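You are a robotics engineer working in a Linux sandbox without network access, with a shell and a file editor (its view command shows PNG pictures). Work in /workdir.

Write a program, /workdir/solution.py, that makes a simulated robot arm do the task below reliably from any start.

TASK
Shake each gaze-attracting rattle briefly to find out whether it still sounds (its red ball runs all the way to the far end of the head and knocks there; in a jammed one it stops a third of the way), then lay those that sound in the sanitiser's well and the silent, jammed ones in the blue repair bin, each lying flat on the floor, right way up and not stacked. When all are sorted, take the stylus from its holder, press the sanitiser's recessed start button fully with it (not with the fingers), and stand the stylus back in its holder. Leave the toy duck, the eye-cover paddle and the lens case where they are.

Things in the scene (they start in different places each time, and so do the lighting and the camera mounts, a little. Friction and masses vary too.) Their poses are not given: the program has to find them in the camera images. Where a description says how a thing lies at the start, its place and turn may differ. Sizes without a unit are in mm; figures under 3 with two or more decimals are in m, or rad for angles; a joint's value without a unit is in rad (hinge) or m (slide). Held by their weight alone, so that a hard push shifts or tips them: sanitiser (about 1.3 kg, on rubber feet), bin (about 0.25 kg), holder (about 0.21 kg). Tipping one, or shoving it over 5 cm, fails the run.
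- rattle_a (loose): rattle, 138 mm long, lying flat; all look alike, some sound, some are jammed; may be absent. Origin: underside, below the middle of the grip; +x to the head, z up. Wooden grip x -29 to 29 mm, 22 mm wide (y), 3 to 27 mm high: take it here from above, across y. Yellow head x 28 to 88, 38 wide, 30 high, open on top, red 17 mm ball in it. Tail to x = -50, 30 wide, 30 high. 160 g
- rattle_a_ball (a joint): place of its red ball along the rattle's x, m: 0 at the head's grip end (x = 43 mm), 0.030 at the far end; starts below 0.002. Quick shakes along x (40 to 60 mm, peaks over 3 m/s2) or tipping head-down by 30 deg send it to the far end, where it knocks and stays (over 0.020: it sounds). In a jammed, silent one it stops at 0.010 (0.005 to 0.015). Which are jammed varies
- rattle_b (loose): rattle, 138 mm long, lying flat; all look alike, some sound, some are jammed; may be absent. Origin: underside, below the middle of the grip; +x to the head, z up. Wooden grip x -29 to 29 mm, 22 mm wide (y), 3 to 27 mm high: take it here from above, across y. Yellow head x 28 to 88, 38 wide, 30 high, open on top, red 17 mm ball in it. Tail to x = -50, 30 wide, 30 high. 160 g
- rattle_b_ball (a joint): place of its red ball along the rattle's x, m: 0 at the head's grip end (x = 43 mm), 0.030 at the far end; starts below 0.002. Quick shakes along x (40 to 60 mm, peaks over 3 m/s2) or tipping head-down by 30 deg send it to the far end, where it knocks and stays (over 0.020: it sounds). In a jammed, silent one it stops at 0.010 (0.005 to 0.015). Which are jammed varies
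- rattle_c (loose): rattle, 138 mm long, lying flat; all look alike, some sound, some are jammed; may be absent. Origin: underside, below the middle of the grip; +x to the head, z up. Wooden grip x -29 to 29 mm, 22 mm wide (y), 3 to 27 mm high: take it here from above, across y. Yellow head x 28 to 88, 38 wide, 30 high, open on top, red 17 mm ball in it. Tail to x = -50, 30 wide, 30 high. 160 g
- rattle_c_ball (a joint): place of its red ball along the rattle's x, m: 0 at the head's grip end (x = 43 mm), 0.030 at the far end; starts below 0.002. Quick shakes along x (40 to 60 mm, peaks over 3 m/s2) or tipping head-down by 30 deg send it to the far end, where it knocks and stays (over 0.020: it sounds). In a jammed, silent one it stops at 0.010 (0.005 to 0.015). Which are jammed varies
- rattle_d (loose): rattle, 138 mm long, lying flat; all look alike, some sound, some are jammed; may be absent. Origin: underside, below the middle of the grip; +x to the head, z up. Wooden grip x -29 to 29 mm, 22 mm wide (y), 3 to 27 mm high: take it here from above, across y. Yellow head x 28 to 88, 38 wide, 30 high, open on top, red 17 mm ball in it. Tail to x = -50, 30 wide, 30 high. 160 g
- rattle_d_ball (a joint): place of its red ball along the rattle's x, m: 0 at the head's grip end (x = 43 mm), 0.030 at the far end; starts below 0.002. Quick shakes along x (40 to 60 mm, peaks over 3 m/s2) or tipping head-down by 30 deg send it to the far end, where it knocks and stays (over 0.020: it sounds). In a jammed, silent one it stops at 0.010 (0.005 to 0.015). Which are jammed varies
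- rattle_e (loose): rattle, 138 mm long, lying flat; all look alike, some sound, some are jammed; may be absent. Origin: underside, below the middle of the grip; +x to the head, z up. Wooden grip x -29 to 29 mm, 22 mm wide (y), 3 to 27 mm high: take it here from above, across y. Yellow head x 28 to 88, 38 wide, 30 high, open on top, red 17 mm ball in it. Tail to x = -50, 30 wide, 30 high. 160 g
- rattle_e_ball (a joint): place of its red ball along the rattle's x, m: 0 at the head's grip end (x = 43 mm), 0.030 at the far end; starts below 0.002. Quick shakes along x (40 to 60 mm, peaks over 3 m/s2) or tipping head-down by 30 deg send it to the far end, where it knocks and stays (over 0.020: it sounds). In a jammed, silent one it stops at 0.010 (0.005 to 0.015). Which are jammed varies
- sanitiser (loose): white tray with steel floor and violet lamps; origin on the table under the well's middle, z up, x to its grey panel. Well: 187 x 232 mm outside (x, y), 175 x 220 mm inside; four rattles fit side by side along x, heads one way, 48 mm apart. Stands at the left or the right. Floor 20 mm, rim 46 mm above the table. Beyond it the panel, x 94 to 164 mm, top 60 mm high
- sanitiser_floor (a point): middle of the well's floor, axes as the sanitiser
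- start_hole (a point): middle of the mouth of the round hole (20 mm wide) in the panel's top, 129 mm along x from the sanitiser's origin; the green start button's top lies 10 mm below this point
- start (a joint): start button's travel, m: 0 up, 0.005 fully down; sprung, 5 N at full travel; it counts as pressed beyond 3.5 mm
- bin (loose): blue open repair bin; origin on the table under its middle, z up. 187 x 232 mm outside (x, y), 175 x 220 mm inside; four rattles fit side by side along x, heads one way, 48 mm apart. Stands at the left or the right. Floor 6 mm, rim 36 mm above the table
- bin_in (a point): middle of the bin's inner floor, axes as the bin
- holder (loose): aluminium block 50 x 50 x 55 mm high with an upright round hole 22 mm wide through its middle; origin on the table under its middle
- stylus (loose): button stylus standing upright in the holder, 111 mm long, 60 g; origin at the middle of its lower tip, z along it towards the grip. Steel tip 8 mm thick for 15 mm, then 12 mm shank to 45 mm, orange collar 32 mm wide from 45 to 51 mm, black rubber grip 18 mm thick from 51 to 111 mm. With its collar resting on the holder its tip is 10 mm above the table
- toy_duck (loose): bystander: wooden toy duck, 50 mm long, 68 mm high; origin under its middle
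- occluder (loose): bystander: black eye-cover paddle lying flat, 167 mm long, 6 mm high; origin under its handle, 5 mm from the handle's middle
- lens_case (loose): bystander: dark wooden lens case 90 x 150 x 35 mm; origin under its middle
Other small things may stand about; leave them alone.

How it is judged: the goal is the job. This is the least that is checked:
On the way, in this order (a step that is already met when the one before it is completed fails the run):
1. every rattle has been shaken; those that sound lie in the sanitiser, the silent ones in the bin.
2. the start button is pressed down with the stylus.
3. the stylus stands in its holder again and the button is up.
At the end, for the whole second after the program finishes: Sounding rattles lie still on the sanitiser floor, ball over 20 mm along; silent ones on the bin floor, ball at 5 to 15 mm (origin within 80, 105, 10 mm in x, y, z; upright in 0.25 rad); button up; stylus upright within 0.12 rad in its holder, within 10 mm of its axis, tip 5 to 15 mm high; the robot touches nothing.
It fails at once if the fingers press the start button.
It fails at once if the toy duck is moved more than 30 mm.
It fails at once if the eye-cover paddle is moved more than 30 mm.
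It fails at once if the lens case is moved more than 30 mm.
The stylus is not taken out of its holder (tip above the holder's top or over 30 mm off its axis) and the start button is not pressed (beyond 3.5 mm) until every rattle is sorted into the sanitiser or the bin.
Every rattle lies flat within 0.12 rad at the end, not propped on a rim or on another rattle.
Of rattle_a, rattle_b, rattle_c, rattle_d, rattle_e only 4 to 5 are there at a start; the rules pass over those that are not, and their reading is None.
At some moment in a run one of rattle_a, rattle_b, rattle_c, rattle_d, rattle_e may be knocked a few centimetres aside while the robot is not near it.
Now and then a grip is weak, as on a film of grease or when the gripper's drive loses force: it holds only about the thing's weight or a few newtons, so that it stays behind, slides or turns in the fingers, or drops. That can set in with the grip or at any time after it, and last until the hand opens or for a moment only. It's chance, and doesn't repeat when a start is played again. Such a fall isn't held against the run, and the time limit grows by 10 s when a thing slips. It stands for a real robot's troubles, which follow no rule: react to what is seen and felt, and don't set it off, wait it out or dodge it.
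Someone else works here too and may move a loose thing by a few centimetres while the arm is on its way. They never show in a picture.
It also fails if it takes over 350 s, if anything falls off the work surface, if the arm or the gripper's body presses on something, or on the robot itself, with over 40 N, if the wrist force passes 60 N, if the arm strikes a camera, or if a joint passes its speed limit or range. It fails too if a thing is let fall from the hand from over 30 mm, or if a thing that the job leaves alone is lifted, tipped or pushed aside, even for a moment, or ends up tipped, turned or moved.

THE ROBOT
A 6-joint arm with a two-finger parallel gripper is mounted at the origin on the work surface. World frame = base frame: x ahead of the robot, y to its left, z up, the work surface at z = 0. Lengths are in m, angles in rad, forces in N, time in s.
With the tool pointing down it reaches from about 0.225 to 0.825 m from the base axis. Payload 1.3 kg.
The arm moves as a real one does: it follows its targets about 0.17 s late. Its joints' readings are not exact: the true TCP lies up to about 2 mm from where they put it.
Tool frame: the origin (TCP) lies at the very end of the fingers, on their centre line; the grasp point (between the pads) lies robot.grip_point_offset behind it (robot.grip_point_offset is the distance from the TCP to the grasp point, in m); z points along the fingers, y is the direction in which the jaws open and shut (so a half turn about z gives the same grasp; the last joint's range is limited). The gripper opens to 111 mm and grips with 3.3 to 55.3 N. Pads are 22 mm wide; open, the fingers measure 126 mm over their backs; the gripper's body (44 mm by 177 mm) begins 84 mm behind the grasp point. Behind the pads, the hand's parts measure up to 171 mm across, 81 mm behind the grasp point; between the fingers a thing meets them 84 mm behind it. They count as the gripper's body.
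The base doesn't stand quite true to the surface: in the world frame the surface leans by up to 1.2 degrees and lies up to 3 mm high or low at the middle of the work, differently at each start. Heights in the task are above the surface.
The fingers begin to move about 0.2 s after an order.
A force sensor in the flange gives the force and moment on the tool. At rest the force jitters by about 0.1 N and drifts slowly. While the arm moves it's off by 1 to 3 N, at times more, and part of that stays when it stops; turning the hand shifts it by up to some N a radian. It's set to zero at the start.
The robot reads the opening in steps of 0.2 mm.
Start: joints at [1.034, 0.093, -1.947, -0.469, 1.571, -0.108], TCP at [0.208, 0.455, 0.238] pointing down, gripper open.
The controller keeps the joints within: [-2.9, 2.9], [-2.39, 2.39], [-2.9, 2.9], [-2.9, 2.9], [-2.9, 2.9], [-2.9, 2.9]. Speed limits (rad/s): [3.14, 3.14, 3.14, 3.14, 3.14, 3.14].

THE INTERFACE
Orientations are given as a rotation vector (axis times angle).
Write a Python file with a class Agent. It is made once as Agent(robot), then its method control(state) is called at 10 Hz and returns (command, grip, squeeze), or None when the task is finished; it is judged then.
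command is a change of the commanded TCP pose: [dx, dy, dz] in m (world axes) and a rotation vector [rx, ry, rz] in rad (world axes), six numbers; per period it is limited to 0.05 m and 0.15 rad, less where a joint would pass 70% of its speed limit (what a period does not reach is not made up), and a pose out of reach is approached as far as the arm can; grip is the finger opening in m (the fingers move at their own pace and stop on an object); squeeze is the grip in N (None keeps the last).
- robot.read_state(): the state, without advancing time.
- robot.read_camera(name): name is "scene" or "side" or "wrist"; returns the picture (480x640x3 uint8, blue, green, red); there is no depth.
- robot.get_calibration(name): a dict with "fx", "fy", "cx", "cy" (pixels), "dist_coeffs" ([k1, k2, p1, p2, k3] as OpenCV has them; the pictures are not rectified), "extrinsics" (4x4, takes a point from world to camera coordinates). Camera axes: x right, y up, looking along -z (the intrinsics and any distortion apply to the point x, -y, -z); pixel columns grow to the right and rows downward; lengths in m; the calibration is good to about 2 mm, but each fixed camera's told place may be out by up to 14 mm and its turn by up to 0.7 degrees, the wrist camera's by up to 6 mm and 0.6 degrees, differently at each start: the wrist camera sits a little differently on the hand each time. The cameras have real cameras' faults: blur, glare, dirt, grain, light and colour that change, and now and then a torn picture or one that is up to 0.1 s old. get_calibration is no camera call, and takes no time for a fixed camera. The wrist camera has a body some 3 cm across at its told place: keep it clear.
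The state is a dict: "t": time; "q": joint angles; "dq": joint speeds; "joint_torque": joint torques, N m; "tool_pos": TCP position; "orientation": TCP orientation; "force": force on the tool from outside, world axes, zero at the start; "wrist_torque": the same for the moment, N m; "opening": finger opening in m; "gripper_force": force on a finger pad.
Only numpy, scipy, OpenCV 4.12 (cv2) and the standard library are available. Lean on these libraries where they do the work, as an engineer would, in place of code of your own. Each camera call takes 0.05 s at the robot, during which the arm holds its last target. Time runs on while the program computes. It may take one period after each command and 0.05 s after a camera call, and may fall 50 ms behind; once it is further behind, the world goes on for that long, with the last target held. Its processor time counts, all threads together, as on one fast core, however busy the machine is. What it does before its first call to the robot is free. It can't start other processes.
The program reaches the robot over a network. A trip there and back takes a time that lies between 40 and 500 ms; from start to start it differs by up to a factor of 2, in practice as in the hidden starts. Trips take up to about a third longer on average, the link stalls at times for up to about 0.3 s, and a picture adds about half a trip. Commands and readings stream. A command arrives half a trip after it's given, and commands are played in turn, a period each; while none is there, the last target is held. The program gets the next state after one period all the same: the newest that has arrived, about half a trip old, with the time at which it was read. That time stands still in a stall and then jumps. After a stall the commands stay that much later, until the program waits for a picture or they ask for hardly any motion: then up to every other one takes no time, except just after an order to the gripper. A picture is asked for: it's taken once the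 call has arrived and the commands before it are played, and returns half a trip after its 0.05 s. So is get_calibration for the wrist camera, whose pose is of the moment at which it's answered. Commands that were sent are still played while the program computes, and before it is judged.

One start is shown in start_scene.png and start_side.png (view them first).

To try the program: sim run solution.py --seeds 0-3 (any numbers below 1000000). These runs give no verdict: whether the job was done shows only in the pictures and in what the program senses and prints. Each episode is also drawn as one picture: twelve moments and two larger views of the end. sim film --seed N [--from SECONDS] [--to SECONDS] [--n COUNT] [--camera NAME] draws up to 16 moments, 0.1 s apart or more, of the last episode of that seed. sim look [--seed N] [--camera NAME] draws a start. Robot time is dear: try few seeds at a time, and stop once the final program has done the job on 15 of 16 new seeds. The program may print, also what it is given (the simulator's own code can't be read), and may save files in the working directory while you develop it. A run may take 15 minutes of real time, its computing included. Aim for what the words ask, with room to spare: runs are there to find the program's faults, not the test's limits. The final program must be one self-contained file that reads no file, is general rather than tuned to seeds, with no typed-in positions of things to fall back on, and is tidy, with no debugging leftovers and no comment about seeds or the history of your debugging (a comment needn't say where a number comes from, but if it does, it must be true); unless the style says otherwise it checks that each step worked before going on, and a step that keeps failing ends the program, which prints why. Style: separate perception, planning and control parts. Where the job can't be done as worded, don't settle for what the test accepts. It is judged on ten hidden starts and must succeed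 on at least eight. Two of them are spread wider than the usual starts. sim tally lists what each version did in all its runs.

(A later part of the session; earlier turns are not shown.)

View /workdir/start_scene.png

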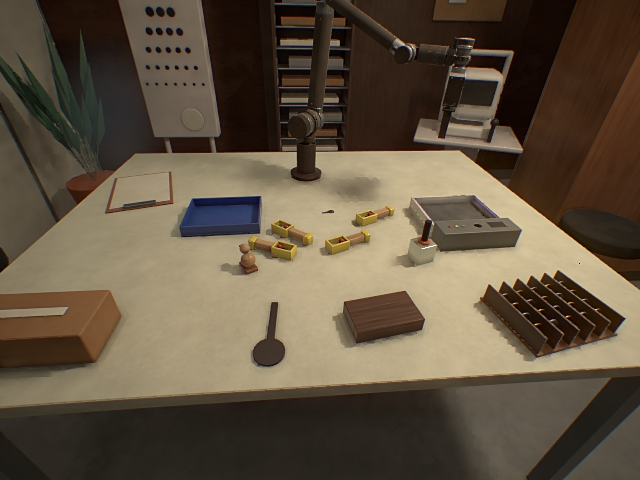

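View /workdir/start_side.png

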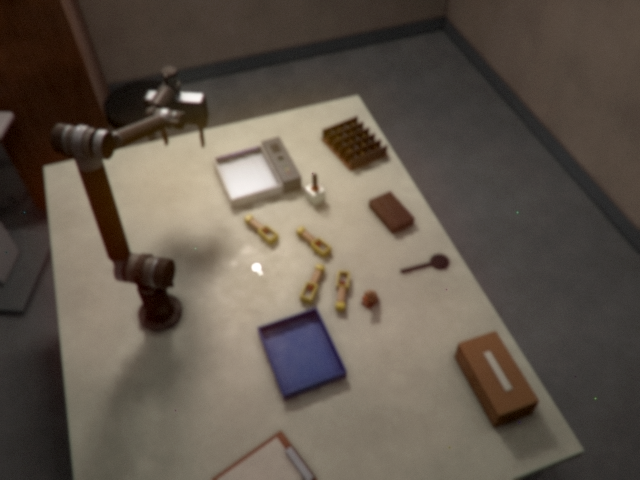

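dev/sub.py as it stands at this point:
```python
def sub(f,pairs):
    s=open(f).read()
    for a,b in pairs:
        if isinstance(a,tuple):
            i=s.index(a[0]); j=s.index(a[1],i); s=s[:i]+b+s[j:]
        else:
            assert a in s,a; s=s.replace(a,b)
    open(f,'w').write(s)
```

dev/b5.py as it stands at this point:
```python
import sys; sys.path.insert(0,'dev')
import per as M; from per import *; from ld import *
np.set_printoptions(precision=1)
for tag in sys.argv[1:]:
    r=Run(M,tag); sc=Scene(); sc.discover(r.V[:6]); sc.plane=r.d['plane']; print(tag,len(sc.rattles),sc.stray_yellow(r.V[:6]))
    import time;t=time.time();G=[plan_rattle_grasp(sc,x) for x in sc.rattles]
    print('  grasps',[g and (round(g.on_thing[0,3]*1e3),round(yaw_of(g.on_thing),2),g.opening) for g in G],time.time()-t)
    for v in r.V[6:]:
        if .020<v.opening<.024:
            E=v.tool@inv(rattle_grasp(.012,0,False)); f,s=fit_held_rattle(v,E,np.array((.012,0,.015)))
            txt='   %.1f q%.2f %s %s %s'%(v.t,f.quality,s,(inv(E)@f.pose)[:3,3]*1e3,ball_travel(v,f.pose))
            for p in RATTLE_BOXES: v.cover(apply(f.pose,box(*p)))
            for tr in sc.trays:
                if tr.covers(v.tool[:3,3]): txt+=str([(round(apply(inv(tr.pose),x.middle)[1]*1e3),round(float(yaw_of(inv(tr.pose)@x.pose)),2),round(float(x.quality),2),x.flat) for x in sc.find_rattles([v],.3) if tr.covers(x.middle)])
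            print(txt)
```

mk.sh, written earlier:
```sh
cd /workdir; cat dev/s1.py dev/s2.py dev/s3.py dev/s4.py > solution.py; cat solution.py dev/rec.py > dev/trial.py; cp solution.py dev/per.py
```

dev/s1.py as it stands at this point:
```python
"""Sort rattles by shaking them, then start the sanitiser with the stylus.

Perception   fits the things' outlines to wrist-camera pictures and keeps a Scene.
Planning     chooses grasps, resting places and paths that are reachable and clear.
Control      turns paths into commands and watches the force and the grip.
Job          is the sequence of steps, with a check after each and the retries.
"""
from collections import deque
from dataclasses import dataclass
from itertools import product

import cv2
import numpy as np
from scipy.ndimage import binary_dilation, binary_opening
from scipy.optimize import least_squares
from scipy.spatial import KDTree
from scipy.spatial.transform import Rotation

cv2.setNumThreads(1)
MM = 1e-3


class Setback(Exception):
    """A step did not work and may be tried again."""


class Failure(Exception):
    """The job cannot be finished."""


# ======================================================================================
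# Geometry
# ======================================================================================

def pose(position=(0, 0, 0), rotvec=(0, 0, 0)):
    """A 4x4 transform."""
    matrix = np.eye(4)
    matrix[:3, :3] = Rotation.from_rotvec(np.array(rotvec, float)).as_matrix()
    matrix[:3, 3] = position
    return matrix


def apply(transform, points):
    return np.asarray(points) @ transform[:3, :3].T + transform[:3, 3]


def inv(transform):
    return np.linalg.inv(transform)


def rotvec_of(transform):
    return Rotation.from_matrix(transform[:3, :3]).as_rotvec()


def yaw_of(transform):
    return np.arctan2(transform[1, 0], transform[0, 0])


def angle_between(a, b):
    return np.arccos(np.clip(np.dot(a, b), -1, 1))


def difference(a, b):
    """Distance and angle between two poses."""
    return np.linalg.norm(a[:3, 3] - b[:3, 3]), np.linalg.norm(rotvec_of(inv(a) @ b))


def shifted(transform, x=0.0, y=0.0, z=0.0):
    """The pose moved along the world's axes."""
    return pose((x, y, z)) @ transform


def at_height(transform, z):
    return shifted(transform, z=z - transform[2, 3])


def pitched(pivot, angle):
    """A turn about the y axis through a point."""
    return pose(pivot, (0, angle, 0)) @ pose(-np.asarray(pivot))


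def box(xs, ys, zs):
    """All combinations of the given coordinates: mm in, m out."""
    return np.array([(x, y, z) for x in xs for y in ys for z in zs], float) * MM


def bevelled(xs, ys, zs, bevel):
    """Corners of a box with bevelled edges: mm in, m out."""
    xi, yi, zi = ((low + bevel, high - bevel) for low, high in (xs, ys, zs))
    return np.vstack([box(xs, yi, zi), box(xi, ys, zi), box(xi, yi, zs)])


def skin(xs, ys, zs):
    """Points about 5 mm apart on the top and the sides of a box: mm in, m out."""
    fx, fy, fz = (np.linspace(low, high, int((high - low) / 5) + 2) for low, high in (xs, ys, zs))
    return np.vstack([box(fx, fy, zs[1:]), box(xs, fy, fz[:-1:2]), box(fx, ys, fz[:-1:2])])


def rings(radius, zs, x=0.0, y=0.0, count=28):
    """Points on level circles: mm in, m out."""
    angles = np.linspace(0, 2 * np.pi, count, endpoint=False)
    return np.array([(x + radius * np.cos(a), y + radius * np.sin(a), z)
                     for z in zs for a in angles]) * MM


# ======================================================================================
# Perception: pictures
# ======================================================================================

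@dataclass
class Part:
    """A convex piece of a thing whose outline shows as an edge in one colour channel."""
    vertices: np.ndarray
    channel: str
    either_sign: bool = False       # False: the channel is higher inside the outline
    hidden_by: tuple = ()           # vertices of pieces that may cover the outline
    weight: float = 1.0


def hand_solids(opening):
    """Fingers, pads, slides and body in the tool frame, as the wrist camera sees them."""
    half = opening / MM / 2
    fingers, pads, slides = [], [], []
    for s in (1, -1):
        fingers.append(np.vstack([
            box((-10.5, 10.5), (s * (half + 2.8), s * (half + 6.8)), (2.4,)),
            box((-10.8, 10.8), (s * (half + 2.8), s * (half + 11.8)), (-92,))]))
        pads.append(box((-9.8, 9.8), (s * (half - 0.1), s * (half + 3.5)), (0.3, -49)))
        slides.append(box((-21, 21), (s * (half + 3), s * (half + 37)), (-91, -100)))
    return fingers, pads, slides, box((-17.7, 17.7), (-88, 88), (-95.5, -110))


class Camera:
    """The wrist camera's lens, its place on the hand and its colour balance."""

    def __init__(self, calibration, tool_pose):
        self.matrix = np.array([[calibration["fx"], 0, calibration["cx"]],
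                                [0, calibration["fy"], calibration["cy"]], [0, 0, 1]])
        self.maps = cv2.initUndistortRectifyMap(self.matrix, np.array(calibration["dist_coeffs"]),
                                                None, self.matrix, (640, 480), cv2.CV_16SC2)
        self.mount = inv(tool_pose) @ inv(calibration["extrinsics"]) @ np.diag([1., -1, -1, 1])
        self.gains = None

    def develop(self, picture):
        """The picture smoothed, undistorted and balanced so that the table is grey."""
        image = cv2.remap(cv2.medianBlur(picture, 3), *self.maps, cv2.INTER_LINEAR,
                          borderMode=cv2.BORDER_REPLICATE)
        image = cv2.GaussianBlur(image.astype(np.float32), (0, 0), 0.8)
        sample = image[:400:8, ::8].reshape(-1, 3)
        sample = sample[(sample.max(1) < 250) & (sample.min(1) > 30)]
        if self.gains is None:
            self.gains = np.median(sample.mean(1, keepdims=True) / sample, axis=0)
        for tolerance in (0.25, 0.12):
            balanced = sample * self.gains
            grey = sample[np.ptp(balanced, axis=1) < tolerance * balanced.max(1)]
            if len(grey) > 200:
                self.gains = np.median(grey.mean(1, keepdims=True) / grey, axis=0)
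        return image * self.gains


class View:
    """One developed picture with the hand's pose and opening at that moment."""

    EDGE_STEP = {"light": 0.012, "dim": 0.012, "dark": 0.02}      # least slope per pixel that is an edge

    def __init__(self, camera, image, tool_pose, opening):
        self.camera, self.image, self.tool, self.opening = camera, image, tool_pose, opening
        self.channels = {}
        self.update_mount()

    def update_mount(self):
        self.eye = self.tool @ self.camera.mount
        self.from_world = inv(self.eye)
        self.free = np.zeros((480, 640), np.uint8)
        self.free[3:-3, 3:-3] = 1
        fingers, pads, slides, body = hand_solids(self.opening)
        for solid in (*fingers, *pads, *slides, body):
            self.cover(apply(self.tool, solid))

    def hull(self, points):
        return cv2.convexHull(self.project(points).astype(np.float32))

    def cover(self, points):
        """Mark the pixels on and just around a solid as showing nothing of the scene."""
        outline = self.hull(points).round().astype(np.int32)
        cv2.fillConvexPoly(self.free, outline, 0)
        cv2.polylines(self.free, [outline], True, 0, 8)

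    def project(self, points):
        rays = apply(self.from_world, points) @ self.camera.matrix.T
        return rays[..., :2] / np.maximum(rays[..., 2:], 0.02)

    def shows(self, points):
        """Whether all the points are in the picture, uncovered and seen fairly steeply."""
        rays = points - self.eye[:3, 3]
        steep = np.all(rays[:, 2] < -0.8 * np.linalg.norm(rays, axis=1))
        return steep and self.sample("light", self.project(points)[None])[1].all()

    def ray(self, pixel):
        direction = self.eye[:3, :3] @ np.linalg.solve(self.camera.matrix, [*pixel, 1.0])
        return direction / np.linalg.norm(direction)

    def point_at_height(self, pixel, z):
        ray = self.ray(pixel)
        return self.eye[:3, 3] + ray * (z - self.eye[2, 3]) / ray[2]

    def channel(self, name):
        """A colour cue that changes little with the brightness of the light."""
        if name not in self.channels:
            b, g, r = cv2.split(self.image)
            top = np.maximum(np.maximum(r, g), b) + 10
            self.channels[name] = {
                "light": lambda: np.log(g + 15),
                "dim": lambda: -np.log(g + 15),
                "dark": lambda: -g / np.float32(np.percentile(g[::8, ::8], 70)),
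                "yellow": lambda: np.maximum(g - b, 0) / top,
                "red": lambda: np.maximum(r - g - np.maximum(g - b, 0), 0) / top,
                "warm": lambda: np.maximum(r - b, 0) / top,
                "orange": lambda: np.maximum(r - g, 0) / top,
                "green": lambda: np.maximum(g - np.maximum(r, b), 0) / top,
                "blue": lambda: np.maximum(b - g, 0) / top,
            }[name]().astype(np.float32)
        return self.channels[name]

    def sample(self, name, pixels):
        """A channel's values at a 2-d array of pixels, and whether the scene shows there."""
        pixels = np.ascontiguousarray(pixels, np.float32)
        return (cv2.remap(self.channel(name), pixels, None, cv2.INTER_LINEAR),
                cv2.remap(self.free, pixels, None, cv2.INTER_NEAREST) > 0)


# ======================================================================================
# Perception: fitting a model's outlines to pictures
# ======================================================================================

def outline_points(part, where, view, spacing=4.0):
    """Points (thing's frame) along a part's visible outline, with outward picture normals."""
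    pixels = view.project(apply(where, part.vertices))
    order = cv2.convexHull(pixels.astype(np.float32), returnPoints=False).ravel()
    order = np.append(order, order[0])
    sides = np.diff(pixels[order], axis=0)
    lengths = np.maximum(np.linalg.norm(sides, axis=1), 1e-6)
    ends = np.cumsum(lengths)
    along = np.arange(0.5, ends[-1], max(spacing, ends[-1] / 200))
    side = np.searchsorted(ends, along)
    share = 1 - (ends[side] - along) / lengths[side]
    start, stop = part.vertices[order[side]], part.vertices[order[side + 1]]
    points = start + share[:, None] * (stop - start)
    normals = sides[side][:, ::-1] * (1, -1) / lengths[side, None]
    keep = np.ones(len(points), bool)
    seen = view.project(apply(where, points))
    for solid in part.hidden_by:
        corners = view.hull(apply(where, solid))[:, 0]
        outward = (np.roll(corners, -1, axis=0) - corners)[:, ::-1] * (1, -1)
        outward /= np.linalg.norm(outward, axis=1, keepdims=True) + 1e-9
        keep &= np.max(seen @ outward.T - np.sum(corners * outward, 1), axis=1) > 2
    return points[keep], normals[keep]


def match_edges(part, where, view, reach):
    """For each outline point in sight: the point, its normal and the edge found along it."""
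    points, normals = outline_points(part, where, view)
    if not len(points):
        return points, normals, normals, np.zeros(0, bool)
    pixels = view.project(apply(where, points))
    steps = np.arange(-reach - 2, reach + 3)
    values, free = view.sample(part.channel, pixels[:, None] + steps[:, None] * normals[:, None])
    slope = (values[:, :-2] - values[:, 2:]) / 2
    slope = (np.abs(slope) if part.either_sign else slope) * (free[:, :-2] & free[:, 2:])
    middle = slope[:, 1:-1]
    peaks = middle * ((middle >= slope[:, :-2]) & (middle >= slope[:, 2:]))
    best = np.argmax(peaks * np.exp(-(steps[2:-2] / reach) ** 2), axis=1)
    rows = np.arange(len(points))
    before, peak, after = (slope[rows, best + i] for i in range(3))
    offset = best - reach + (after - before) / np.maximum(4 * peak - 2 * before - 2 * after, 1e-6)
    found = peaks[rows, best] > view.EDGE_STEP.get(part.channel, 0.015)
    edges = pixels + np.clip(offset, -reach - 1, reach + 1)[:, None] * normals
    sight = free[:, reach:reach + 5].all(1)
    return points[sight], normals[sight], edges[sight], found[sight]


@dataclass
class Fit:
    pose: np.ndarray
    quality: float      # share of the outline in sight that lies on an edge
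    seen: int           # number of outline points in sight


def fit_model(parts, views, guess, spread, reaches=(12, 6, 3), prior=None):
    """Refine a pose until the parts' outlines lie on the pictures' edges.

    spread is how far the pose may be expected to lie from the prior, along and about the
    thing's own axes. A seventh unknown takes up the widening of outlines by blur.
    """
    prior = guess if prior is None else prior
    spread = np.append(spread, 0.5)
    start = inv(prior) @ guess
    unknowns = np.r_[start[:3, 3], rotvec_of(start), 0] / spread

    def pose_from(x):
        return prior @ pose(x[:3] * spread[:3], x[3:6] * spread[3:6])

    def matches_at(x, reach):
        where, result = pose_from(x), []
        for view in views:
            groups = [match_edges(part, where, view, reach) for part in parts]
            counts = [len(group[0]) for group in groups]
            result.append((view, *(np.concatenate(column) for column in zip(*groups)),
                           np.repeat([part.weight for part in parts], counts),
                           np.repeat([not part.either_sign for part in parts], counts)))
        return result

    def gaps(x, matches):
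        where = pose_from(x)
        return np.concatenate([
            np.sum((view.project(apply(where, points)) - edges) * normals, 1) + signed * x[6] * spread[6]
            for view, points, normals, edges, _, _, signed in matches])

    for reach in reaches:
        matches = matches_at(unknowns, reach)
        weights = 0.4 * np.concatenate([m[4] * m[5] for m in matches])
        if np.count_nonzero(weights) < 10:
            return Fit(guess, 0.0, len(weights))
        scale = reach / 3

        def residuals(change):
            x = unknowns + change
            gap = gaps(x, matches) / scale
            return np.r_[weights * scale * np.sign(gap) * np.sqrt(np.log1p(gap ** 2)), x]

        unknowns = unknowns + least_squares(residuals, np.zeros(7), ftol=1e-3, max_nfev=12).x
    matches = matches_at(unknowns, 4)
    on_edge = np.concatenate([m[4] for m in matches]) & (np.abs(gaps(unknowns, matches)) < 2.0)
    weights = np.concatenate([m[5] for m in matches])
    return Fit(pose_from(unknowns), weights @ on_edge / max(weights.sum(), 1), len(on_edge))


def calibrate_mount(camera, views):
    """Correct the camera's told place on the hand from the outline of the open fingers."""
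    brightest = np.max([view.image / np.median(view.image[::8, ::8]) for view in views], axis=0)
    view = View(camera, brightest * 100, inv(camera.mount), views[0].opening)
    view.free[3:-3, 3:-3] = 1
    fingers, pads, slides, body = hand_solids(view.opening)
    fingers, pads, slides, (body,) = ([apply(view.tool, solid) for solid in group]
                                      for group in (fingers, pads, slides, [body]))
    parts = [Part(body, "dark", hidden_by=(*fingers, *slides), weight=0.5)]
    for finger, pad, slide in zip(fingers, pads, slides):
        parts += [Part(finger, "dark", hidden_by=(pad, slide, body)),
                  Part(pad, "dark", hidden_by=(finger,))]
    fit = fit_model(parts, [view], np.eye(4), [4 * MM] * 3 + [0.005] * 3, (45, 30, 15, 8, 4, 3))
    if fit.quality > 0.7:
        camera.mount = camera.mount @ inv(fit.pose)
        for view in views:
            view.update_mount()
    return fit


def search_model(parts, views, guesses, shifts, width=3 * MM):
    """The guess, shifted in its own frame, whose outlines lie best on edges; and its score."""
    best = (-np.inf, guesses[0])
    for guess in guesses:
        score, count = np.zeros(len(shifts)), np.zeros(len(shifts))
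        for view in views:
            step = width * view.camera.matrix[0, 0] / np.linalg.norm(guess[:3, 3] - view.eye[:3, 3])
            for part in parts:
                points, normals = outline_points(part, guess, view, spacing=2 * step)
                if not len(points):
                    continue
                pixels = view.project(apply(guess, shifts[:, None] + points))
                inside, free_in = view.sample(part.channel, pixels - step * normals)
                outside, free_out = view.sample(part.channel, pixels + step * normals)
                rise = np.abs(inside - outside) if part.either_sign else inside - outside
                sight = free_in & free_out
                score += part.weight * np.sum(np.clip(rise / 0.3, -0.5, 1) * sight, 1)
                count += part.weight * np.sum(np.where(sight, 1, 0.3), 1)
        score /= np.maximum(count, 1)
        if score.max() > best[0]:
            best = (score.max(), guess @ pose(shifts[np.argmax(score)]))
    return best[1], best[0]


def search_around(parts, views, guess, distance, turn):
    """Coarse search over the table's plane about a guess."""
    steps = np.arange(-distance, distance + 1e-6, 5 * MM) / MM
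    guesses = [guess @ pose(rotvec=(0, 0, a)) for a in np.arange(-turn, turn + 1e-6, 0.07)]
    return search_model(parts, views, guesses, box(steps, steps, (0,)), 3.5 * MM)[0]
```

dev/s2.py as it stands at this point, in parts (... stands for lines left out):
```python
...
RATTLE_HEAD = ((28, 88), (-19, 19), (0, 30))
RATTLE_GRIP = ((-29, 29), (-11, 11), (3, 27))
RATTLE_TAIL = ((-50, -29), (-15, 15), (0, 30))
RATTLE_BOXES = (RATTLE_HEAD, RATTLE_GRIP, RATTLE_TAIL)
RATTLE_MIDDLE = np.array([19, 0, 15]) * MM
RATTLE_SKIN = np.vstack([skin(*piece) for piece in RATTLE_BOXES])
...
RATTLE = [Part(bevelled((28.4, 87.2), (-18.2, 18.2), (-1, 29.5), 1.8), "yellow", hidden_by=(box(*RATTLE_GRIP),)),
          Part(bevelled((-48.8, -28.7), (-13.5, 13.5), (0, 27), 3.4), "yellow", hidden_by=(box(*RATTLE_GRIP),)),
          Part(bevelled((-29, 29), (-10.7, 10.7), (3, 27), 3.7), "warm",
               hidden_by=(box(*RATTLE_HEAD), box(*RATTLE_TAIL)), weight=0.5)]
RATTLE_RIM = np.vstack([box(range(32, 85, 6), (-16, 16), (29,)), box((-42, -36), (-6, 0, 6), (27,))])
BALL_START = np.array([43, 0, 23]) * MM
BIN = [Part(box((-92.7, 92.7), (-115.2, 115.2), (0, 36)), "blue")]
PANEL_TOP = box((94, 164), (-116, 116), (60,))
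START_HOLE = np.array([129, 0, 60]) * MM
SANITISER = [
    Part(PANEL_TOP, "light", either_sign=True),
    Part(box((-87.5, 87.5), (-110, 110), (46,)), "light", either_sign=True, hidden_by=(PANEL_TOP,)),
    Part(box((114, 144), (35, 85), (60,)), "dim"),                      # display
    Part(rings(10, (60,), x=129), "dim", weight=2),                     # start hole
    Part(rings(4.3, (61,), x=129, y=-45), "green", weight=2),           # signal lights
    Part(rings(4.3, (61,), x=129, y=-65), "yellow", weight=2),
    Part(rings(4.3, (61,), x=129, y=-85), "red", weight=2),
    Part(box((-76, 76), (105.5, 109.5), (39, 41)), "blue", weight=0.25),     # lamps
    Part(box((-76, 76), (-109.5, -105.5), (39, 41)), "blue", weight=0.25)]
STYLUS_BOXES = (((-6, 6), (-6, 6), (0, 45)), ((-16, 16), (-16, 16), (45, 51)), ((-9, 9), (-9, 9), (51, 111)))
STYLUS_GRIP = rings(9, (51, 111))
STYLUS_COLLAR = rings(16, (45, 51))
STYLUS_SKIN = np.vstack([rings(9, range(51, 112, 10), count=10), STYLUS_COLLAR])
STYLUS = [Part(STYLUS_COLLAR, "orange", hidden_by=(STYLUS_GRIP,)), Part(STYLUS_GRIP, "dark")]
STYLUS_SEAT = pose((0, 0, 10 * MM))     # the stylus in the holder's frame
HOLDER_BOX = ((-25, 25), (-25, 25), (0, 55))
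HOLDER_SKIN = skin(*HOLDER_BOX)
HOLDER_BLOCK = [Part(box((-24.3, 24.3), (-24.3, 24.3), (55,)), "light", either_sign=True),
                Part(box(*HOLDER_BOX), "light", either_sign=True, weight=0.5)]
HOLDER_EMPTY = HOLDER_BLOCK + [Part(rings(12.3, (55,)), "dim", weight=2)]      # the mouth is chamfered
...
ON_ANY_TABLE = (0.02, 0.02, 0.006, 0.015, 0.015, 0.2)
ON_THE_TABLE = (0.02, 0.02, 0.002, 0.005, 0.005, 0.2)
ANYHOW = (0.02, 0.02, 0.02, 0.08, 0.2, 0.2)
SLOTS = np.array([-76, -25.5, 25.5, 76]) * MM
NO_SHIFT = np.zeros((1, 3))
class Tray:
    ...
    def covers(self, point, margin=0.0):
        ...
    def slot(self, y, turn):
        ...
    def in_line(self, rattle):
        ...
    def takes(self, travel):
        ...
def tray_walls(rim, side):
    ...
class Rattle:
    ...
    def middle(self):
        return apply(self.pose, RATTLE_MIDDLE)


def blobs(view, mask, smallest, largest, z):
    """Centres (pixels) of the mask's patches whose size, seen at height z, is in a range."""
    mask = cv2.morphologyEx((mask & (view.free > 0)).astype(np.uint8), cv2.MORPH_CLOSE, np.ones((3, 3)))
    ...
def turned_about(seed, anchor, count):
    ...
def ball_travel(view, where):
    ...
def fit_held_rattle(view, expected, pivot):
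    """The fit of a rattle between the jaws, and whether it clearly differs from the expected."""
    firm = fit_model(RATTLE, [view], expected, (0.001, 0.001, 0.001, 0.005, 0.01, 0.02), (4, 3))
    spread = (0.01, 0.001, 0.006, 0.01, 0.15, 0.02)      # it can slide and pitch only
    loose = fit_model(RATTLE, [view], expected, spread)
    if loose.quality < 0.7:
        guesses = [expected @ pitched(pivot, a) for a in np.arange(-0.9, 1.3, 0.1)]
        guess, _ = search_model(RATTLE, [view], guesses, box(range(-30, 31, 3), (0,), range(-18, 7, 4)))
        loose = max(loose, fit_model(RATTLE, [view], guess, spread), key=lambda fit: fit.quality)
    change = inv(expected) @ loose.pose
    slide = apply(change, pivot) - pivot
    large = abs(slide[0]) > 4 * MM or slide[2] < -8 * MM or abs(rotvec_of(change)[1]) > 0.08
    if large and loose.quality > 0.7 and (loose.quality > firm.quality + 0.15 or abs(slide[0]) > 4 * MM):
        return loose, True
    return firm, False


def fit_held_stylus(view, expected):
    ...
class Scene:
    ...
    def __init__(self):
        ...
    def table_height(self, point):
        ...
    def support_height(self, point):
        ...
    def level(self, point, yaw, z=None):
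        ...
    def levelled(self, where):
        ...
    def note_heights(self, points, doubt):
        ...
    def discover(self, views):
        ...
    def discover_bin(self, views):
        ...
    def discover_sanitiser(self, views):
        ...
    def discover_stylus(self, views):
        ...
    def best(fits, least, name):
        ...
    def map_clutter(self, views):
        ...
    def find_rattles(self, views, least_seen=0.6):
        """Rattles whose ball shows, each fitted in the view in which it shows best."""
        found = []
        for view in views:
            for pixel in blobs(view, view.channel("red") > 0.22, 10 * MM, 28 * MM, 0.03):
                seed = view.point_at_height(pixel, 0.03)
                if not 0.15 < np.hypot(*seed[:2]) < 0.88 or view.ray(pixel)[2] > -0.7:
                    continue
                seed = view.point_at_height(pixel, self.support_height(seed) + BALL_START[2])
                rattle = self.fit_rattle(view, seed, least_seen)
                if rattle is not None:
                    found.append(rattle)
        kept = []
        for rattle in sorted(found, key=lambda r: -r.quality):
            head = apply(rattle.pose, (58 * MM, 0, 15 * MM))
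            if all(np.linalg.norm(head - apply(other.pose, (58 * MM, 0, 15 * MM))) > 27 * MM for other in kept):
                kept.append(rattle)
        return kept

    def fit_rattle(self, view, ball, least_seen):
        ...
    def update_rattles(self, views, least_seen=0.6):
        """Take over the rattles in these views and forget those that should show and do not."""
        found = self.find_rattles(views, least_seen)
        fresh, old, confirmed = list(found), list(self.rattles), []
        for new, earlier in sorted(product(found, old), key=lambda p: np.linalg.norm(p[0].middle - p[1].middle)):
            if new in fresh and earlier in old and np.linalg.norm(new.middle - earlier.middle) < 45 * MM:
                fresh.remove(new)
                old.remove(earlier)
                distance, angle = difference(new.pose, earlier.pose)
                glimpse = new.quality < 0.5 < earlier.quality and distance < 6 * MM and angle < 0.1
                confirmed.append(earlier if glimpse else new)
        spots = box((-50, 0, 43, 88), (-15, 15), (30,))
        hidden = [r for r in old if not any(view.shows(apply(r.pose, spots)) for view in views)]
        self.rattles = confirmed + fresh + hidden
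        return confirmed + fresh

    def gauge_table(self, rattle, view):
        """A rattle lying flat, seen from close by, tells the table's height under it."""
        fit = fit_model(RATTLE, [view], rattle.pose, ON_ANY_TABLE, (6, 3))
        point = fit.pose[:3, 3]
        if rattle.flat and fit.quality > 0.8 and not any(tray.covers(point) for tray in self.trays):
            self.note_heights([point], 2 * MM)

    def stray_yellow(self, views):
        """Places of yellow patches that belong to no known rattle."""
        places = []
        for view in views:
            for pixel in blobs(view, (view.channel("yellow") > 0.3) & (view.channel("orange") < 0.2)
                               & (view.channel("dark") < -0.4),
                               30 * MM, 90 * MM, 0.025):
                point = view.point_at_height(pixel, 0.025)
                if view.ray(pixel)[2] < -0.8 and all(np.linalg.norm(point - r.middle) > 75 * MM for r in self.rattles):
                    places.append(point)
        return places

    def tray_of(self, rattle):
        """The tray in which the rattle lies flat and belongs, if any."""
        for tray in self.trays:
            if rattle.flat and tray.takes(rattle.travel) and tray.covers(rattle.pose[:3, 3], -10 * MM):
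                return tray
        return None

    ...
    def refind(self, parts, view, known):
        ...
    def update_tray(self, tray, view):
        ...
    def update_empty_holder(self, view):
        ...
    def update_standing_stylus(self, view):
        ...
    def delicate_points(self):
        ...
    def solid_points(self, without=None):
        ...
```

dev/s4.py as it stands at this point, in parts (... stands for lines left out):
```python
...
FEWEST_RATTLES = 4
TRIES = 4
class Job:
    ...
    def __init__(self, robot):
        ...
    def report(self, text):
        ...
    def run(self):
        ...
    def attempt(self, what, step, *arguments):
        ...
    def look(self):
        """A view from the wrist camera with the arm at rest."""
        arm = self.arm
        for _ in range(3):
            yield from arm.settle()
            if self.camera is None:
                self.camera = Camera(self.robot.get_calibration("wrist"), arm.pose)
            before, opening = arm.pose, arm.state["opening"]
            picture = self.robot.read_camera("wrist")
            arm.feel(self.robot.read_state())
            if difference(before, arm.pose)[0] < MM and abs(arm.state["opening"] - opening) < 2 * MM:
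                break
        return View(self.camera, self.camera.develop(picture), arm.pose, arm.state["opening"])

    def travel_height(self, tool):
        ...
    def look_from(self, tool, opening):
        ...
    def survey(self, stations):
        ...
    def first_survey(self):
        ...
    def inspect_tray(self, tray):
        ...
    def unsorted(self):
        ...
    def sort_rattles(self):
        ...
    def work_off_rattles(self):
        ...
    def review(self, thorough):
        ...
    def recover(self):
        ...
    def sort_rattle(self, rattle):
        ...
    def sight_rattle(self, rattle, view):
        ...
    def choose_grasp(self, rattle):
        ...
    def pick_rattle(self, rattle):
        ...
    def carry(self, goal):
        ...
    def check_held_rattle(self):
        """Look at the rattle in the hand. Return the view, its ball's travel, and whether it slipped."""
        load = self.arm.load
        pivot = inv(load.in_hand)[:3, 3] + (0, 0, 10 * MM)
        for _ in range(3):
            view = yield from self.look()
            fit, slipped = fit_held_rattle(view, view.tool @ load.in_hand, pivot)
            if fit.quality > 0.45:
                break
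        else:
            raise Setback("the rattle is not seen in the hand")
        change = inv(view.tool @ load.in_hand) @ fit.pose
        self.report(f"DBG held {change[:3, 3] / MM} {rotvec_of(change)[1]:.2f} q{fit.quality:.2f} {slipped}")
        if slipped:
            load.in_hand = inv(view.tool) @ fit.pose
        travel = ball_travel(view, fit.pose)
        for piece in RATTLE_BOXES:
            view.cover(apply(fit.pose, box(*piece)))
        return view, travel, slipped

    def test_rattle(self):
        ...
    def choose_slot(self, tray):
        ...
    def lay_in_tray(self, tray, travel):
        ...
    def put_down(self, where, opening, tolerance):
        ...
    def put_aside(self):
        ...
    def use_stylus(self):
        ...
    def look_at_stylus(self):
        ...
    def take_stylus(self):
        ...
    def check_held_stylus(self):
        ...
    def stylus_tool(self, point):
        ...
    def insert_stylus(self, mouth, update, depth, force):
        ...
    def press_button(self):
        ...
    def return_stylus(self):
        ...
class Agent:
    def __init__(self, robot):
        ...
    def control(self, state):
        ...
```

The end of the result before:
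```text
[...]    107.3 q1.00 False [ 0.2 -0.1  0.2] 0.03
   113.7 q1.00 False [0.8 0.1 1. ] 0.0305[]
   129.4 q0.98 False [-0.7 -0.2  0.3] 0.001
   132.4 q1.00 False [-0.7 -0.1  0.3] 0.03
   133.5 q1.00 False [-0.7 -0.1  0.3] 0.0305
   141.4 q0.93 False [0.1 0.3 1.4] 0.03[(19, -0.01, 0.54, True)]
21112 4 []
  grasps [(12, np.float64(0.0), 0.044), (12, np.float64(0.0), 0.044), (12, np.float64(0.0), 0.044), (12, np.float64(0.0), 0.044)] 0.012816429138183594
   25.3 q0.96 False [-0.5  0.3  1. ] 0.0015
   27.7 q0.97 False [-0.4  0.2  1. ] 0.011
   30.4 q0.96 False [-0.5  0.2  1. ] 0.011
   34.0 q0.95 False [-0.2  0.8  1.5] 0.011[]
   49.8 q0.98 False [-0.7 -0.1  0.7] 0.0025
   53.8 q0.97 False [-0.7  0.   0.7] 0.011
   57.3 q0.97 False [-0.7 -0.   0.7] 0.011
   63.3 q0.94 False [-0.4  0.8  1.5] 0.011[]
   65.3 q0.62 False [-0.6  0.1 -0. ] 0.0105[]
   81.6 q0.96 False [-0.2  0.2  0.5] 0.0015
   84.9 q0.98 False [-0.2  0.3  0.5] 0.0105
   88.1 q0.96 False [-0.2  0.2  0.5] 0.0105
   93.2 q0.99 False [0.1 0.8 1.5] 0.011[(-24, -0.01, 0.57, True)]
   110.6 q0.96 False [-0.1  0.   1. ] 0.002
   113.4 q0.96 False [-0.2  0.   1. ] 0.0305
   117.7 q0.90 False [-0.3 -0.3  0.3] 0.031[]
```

```bash
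cd /workdir; python3 - <<'E'
import sys; sys.path.insert(0,'dev')
from sub import sub
sub('dev/s1.py',[('spread = np.append(spread, 0.5)','spread = np.append(spread, 0.8)'),('< 2.0)','< 2.3)')])
sub('dev/s2.py',[
('''        return apply(self.pose, RATTLE_MIDDLE)
''','''        return apply(self.pose, RATTLE_MIDDLE)

    def gap_to(self, other):
        """Distance between the middles of two rattles' heads."""
        return np.linalg.norm((self.pose - other.pose) @ (58 * MM, 0, 15 * MM, 1))
'''),
('''            head = apply(rattle.pose, (58 * MM, 0, 15 * MM))
            if all(np.linalg.norm(head - apply(other.pose, (58 * MM, 0, 15 * MM))) > 27 * MM for other in kept):''','''            if all(rattle.gap_to(other) > 27 * MM for other in kept):'''),
('key=lambda p: np.linalg.norm(p[0].middle - p[1].middle))','key=lambda pair: pair[0].gap_to(pair[1]))'),
('np.linalg.norm(new.middle - earlier.middle) < 45 * MM:','new.gap_to(earlier) < 45 * MM:'),
('''                distance, angle = difference(new.pose, earlier.pose)
                glimpse = new.quality < 0.5 < earlier.quality and distance < 6 * MM and angle < 0.1
''','''                glimpse = new.quality < 0.5 < earlier.quality and new.gap_to(earlier) < 8 * MM
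'''),
(('    def stray_yellow','    def tray_of'),'''    def stray_yellow(self, views):
        """Places at which two views show a yellow patch that belongs to no known rattle."""
        sightings = []
        for view in views:
            for rattle in self.rattles:
                view.cover(apply(rattle.pose, box((-60, 98), (-27, 27), (0, 35))))
            mask = (view.channel("yellow") > 0.3) & (view.channel("orange") < 0.2) & (view.channel("dark") < -0.4)
            sightings += [(view, view.point_at_height(pixel, 0.02))
                          for pixel in blobs(view, mask, 32 * MM, 90 * MM, 0.02)]
        return [a for (view, a), (other, b) in combinations(sightings, 2)
                if view is not other and np.linalg.norm(a - b) < 0.03]

'''),
])
sub('dev/s1.py',[('import product','import combinations, product')])
sub('dev/s4.py',[
(('        for _ in range(3):\n            view = yield from self.look()\n            fit, slipped','        change = inv('),'''        for _ in range(2):
            view = yield from self.look()
            fit, slipped = fit_held_rattle(view, view.tool @ load.in_hand, pivot)
            if fit.quality > 0.45:
                break
'''),
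])
E
sh dev/mk.sh; python3 dev/b5.py 95712 78071 | grep -E '^[0-9]|21[03]\.|True '; sim run dev/trial.py --seeds 6,7,10,11 > out.txt || sim run --help; grep -v -E 'DBG (hover|held.*False|tray seen True|aim|stylus slide)' out.txt | cut -c1-230
```

```text
95712 5 []
   210.9 q0.37 False [1.1 0.4 0.6] 0.03[(-72, -0.01, 0.51, True), (72, -3.13, 0.27, True)]
   213.5 q0.39 False [ 0.3 -0.3 -0. ] 0.0305[(-20, -0.01, 0.8, False), (-69, -0.01, 0.76, True), (75, -0.0, 0.46, True)]
78071 4 []
seed 6: ran (233.26 s, 12.68 s of it while the program computed)
  peaks (forces smoothed over 0.04 s; joint_speed as a share of its limit): {'wrist_N': 14.96, 'joint_speed': 0.44}; upsets: ['rattle_a knocked at 41.0 s']
  printed:
    tag 26615
      14.8 s  found 5 rattles
      28.1 s  ball at 30 mm: this one goes into the sanitiser
      37.0 s  DBG touched True at 0.8
      53.6 s  ball at 30 mm: this one goes into the sanitiser
      63.0 s  DBG touched True at 1.3
      78.0 s  ball at 30 mm: this one goes into the sanitiser
      89.9 s  DBG touched True at 4.1
     107.7 s  ball at 10 mm: this one goes into the bin
     115.7 s  DBG touched True at 0.4
     130.2 s  ball at 30 mm: this one goes into the sanitiser
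     130.2 s  sorting a rattle: there is no room in the sanitiser as it is
     147.2 s  ball at 30 mm: this one goes into the sanitiser
     155.6 s  DBG touched True at 2.8
     171.0 s  ball at 30 mm: this one goes into the sanitiser
     183.1 s  DBG touched True at 2.6
     195.8 s  all 5 rattles are sorted
     215.2 s  DBG reached 13.2 True
     215.2 s  start button pressed
     227.4 s  DBG reached 44.4 True
     230.5 s  DBG end [ 2.45  0.28 10.75]
     231.5 s  done
seed 7: ran (293.39 s, 14.53 s of it while the program computed)
  peaks (forces smoothed over 0.04 s; joint_speed as a share of its limit): {'wrist_N': 9.88, 'joint_speed': 0.43}; upsets: ['rattle_c knocked at 40.9 s']
  printed:
    tag 95712
      15.5 s  found 5 rattles
      29.0 s  ball at 30 mm: this one goes into the sanitiser
      37.4 s  DBG touched True at 3.0
      51.0 s  ball at 31 mm: this one goes into the sanitiser
      60.3 s  DBG touched True at -2.3
      74.1 s  ball at 31 mm: this one goes into the sanitiser
      86.2 s  DBG touched True at -4.7
     100.5 s  ball at 31 mm: this one goes into the sanitiser
     100.5 s  sorting a rattle: there is no room in the sanitiser as it is
     116.4 s  ball at 30 mm: this one goes into the sanitiser
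     124.4 s  DBG touched True at -1.1
     139.2 s  ball at 30 mm: this one goes into the sanitiser
     146.8 s  DBG touched True at -0.3
     160.0 s  ball at 31 mm: this one goes into the sanitiser
     160.0 s  sorting a rattle: there is no room in the sanitiser as it is
     173.4 s  ball at 31 mm: this one goes into the sanitiser
     173.4 s  sorting a rattle: there is no room in the sanitiser as it is
     191.0 s  ball at 10 mm: this one goes into the bin
     198.3 s  DBG touched True at 2.0
     211.2 s  ball at 31 mm: this one goes into the sanitiser
     211.2 s  sorting a rattle: there is no room in the sanitiser as it is
     224.3 s  ball at 31 mm: this one goes into the sanitiser
     224.3 s  sorting a rattle: there is no room in the sanitiser as it is
     238.1 s  ball at 31 mm: this one goes into the sanitiser
     238.1 s  sorting a rattle: there is no room in the sanitiser as it is
     253.9 s  ball at 31 mm: this one goes into the sanitiser
     253.9 s  sorting a rattle: there is no room in the sanitiser as it is
     269.6 s  ball at 31 mm: this one goes into the sanitiser
     269.6 s  sorting a rattle: there is no room in the sanitiser as it is
     285.4 s  ball at 31 mm: this one goes into the sanitiser
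     285.4 s  sorting a rattle: there is no room in the sanitiser as it is
     291.1 s  giving up: sorting keeps failing, lastly because there is no room in the sanitiser as it is
seed 10: ran (212.45 s, 11.58 s of it while the program computed)
  peaks (forces smoothed over 0.04 s; joint_speed as a share of its limit): {'wrist_N': 9.86, 'joint_speed': 0.71}; upsets: ['rattle_c knocked at 17.9 s']
  printed:
    tag 41713
      15.5 s  found 5 rattles
      30.6 s  ball at 31 mm: this one goes into the sanitiser
      39.1 s  DBG touched True at 1.2
      54.8 s  ball at 31 mm: this one goes into the sanitiser
      67.7 s  DBG touched True at 4.2
      87.6 s  ball at 11 mm: this one goes into the bin
      95.8 s  DBG touched True at 2.0
     110.1 s  ball at 30 mm: this one goes into the sanitiser
     115.8 s  DBG held [ 0.18 -0.06 -5.73] -0.12 q0.87 True
     123.1 s  DBG touched True at 4.5
     125.5 s  sorting a rattle: the rattle is not seen lying flat in the sanitiser
     146.0 s  ball at 11 mm: this one goes into the bin
     158.6 s  DBG touched True at 3.0
     171.1 s  all 5 rattles are sorted
     194.1 s  DBG reached 13.6 True
     194.1 s  start button pressed
     206.7 s  DBG reached 46.2 True
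     209.7 s  DBG end [ 2.1  -0.73  8.9 ]
     210.7 s  done
seed 11: ran (173.23 s, 8.8 s of it while the program computed)
  peaks (forces smoothed over 0.04 s; joint_speed as a share of its limit): {'wrist_N': 12.66, 'joint_speed': 0.44}; upsets: ['rattle_c knocked at 25.6 s']
  printed:
    tag 44710
      12.8 s  found 4 rattles
      23.5 s  sorting a rattle: the grip has weakened to 23 N
      36.2 s  ball at 31 mm: this one goes into the sanitiser
      44.4 s  DBG touched True at 1.9
      62.5 s  ball at 11 mm: this one goes into the bin
      71.0 s  DBG touched True at 0.6
      84.2 s  ball at 31 mm: this one goes into the sanitiser
      97.0 s  DBG touched True at 1.0
     112.3 s  ball at 31 mm: this one goes into the sanitiser
     123.6 s  DBG touched True at 0.8
     137.0 s  all 4 rattles are sorted
     156.2 s  DBG reached 15.5 True
     156.2 s  start button pressed
     167.6 s  DBG reached 45.9 True
     170.6 s  DBG end [ 0.94 -1.29  9.12]
     171.6 s  done
seed 6 drawn, picture: /workdir/pics/film_22_6.png
seed 7 drawn, picture: /workdir/pics/film_22_7.png
seed 10 drawn, picture: /workdir/pics/film_22_10.png
seed 11 drawn, picture: /workdir/pics/film_22_11.png
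4 run
```

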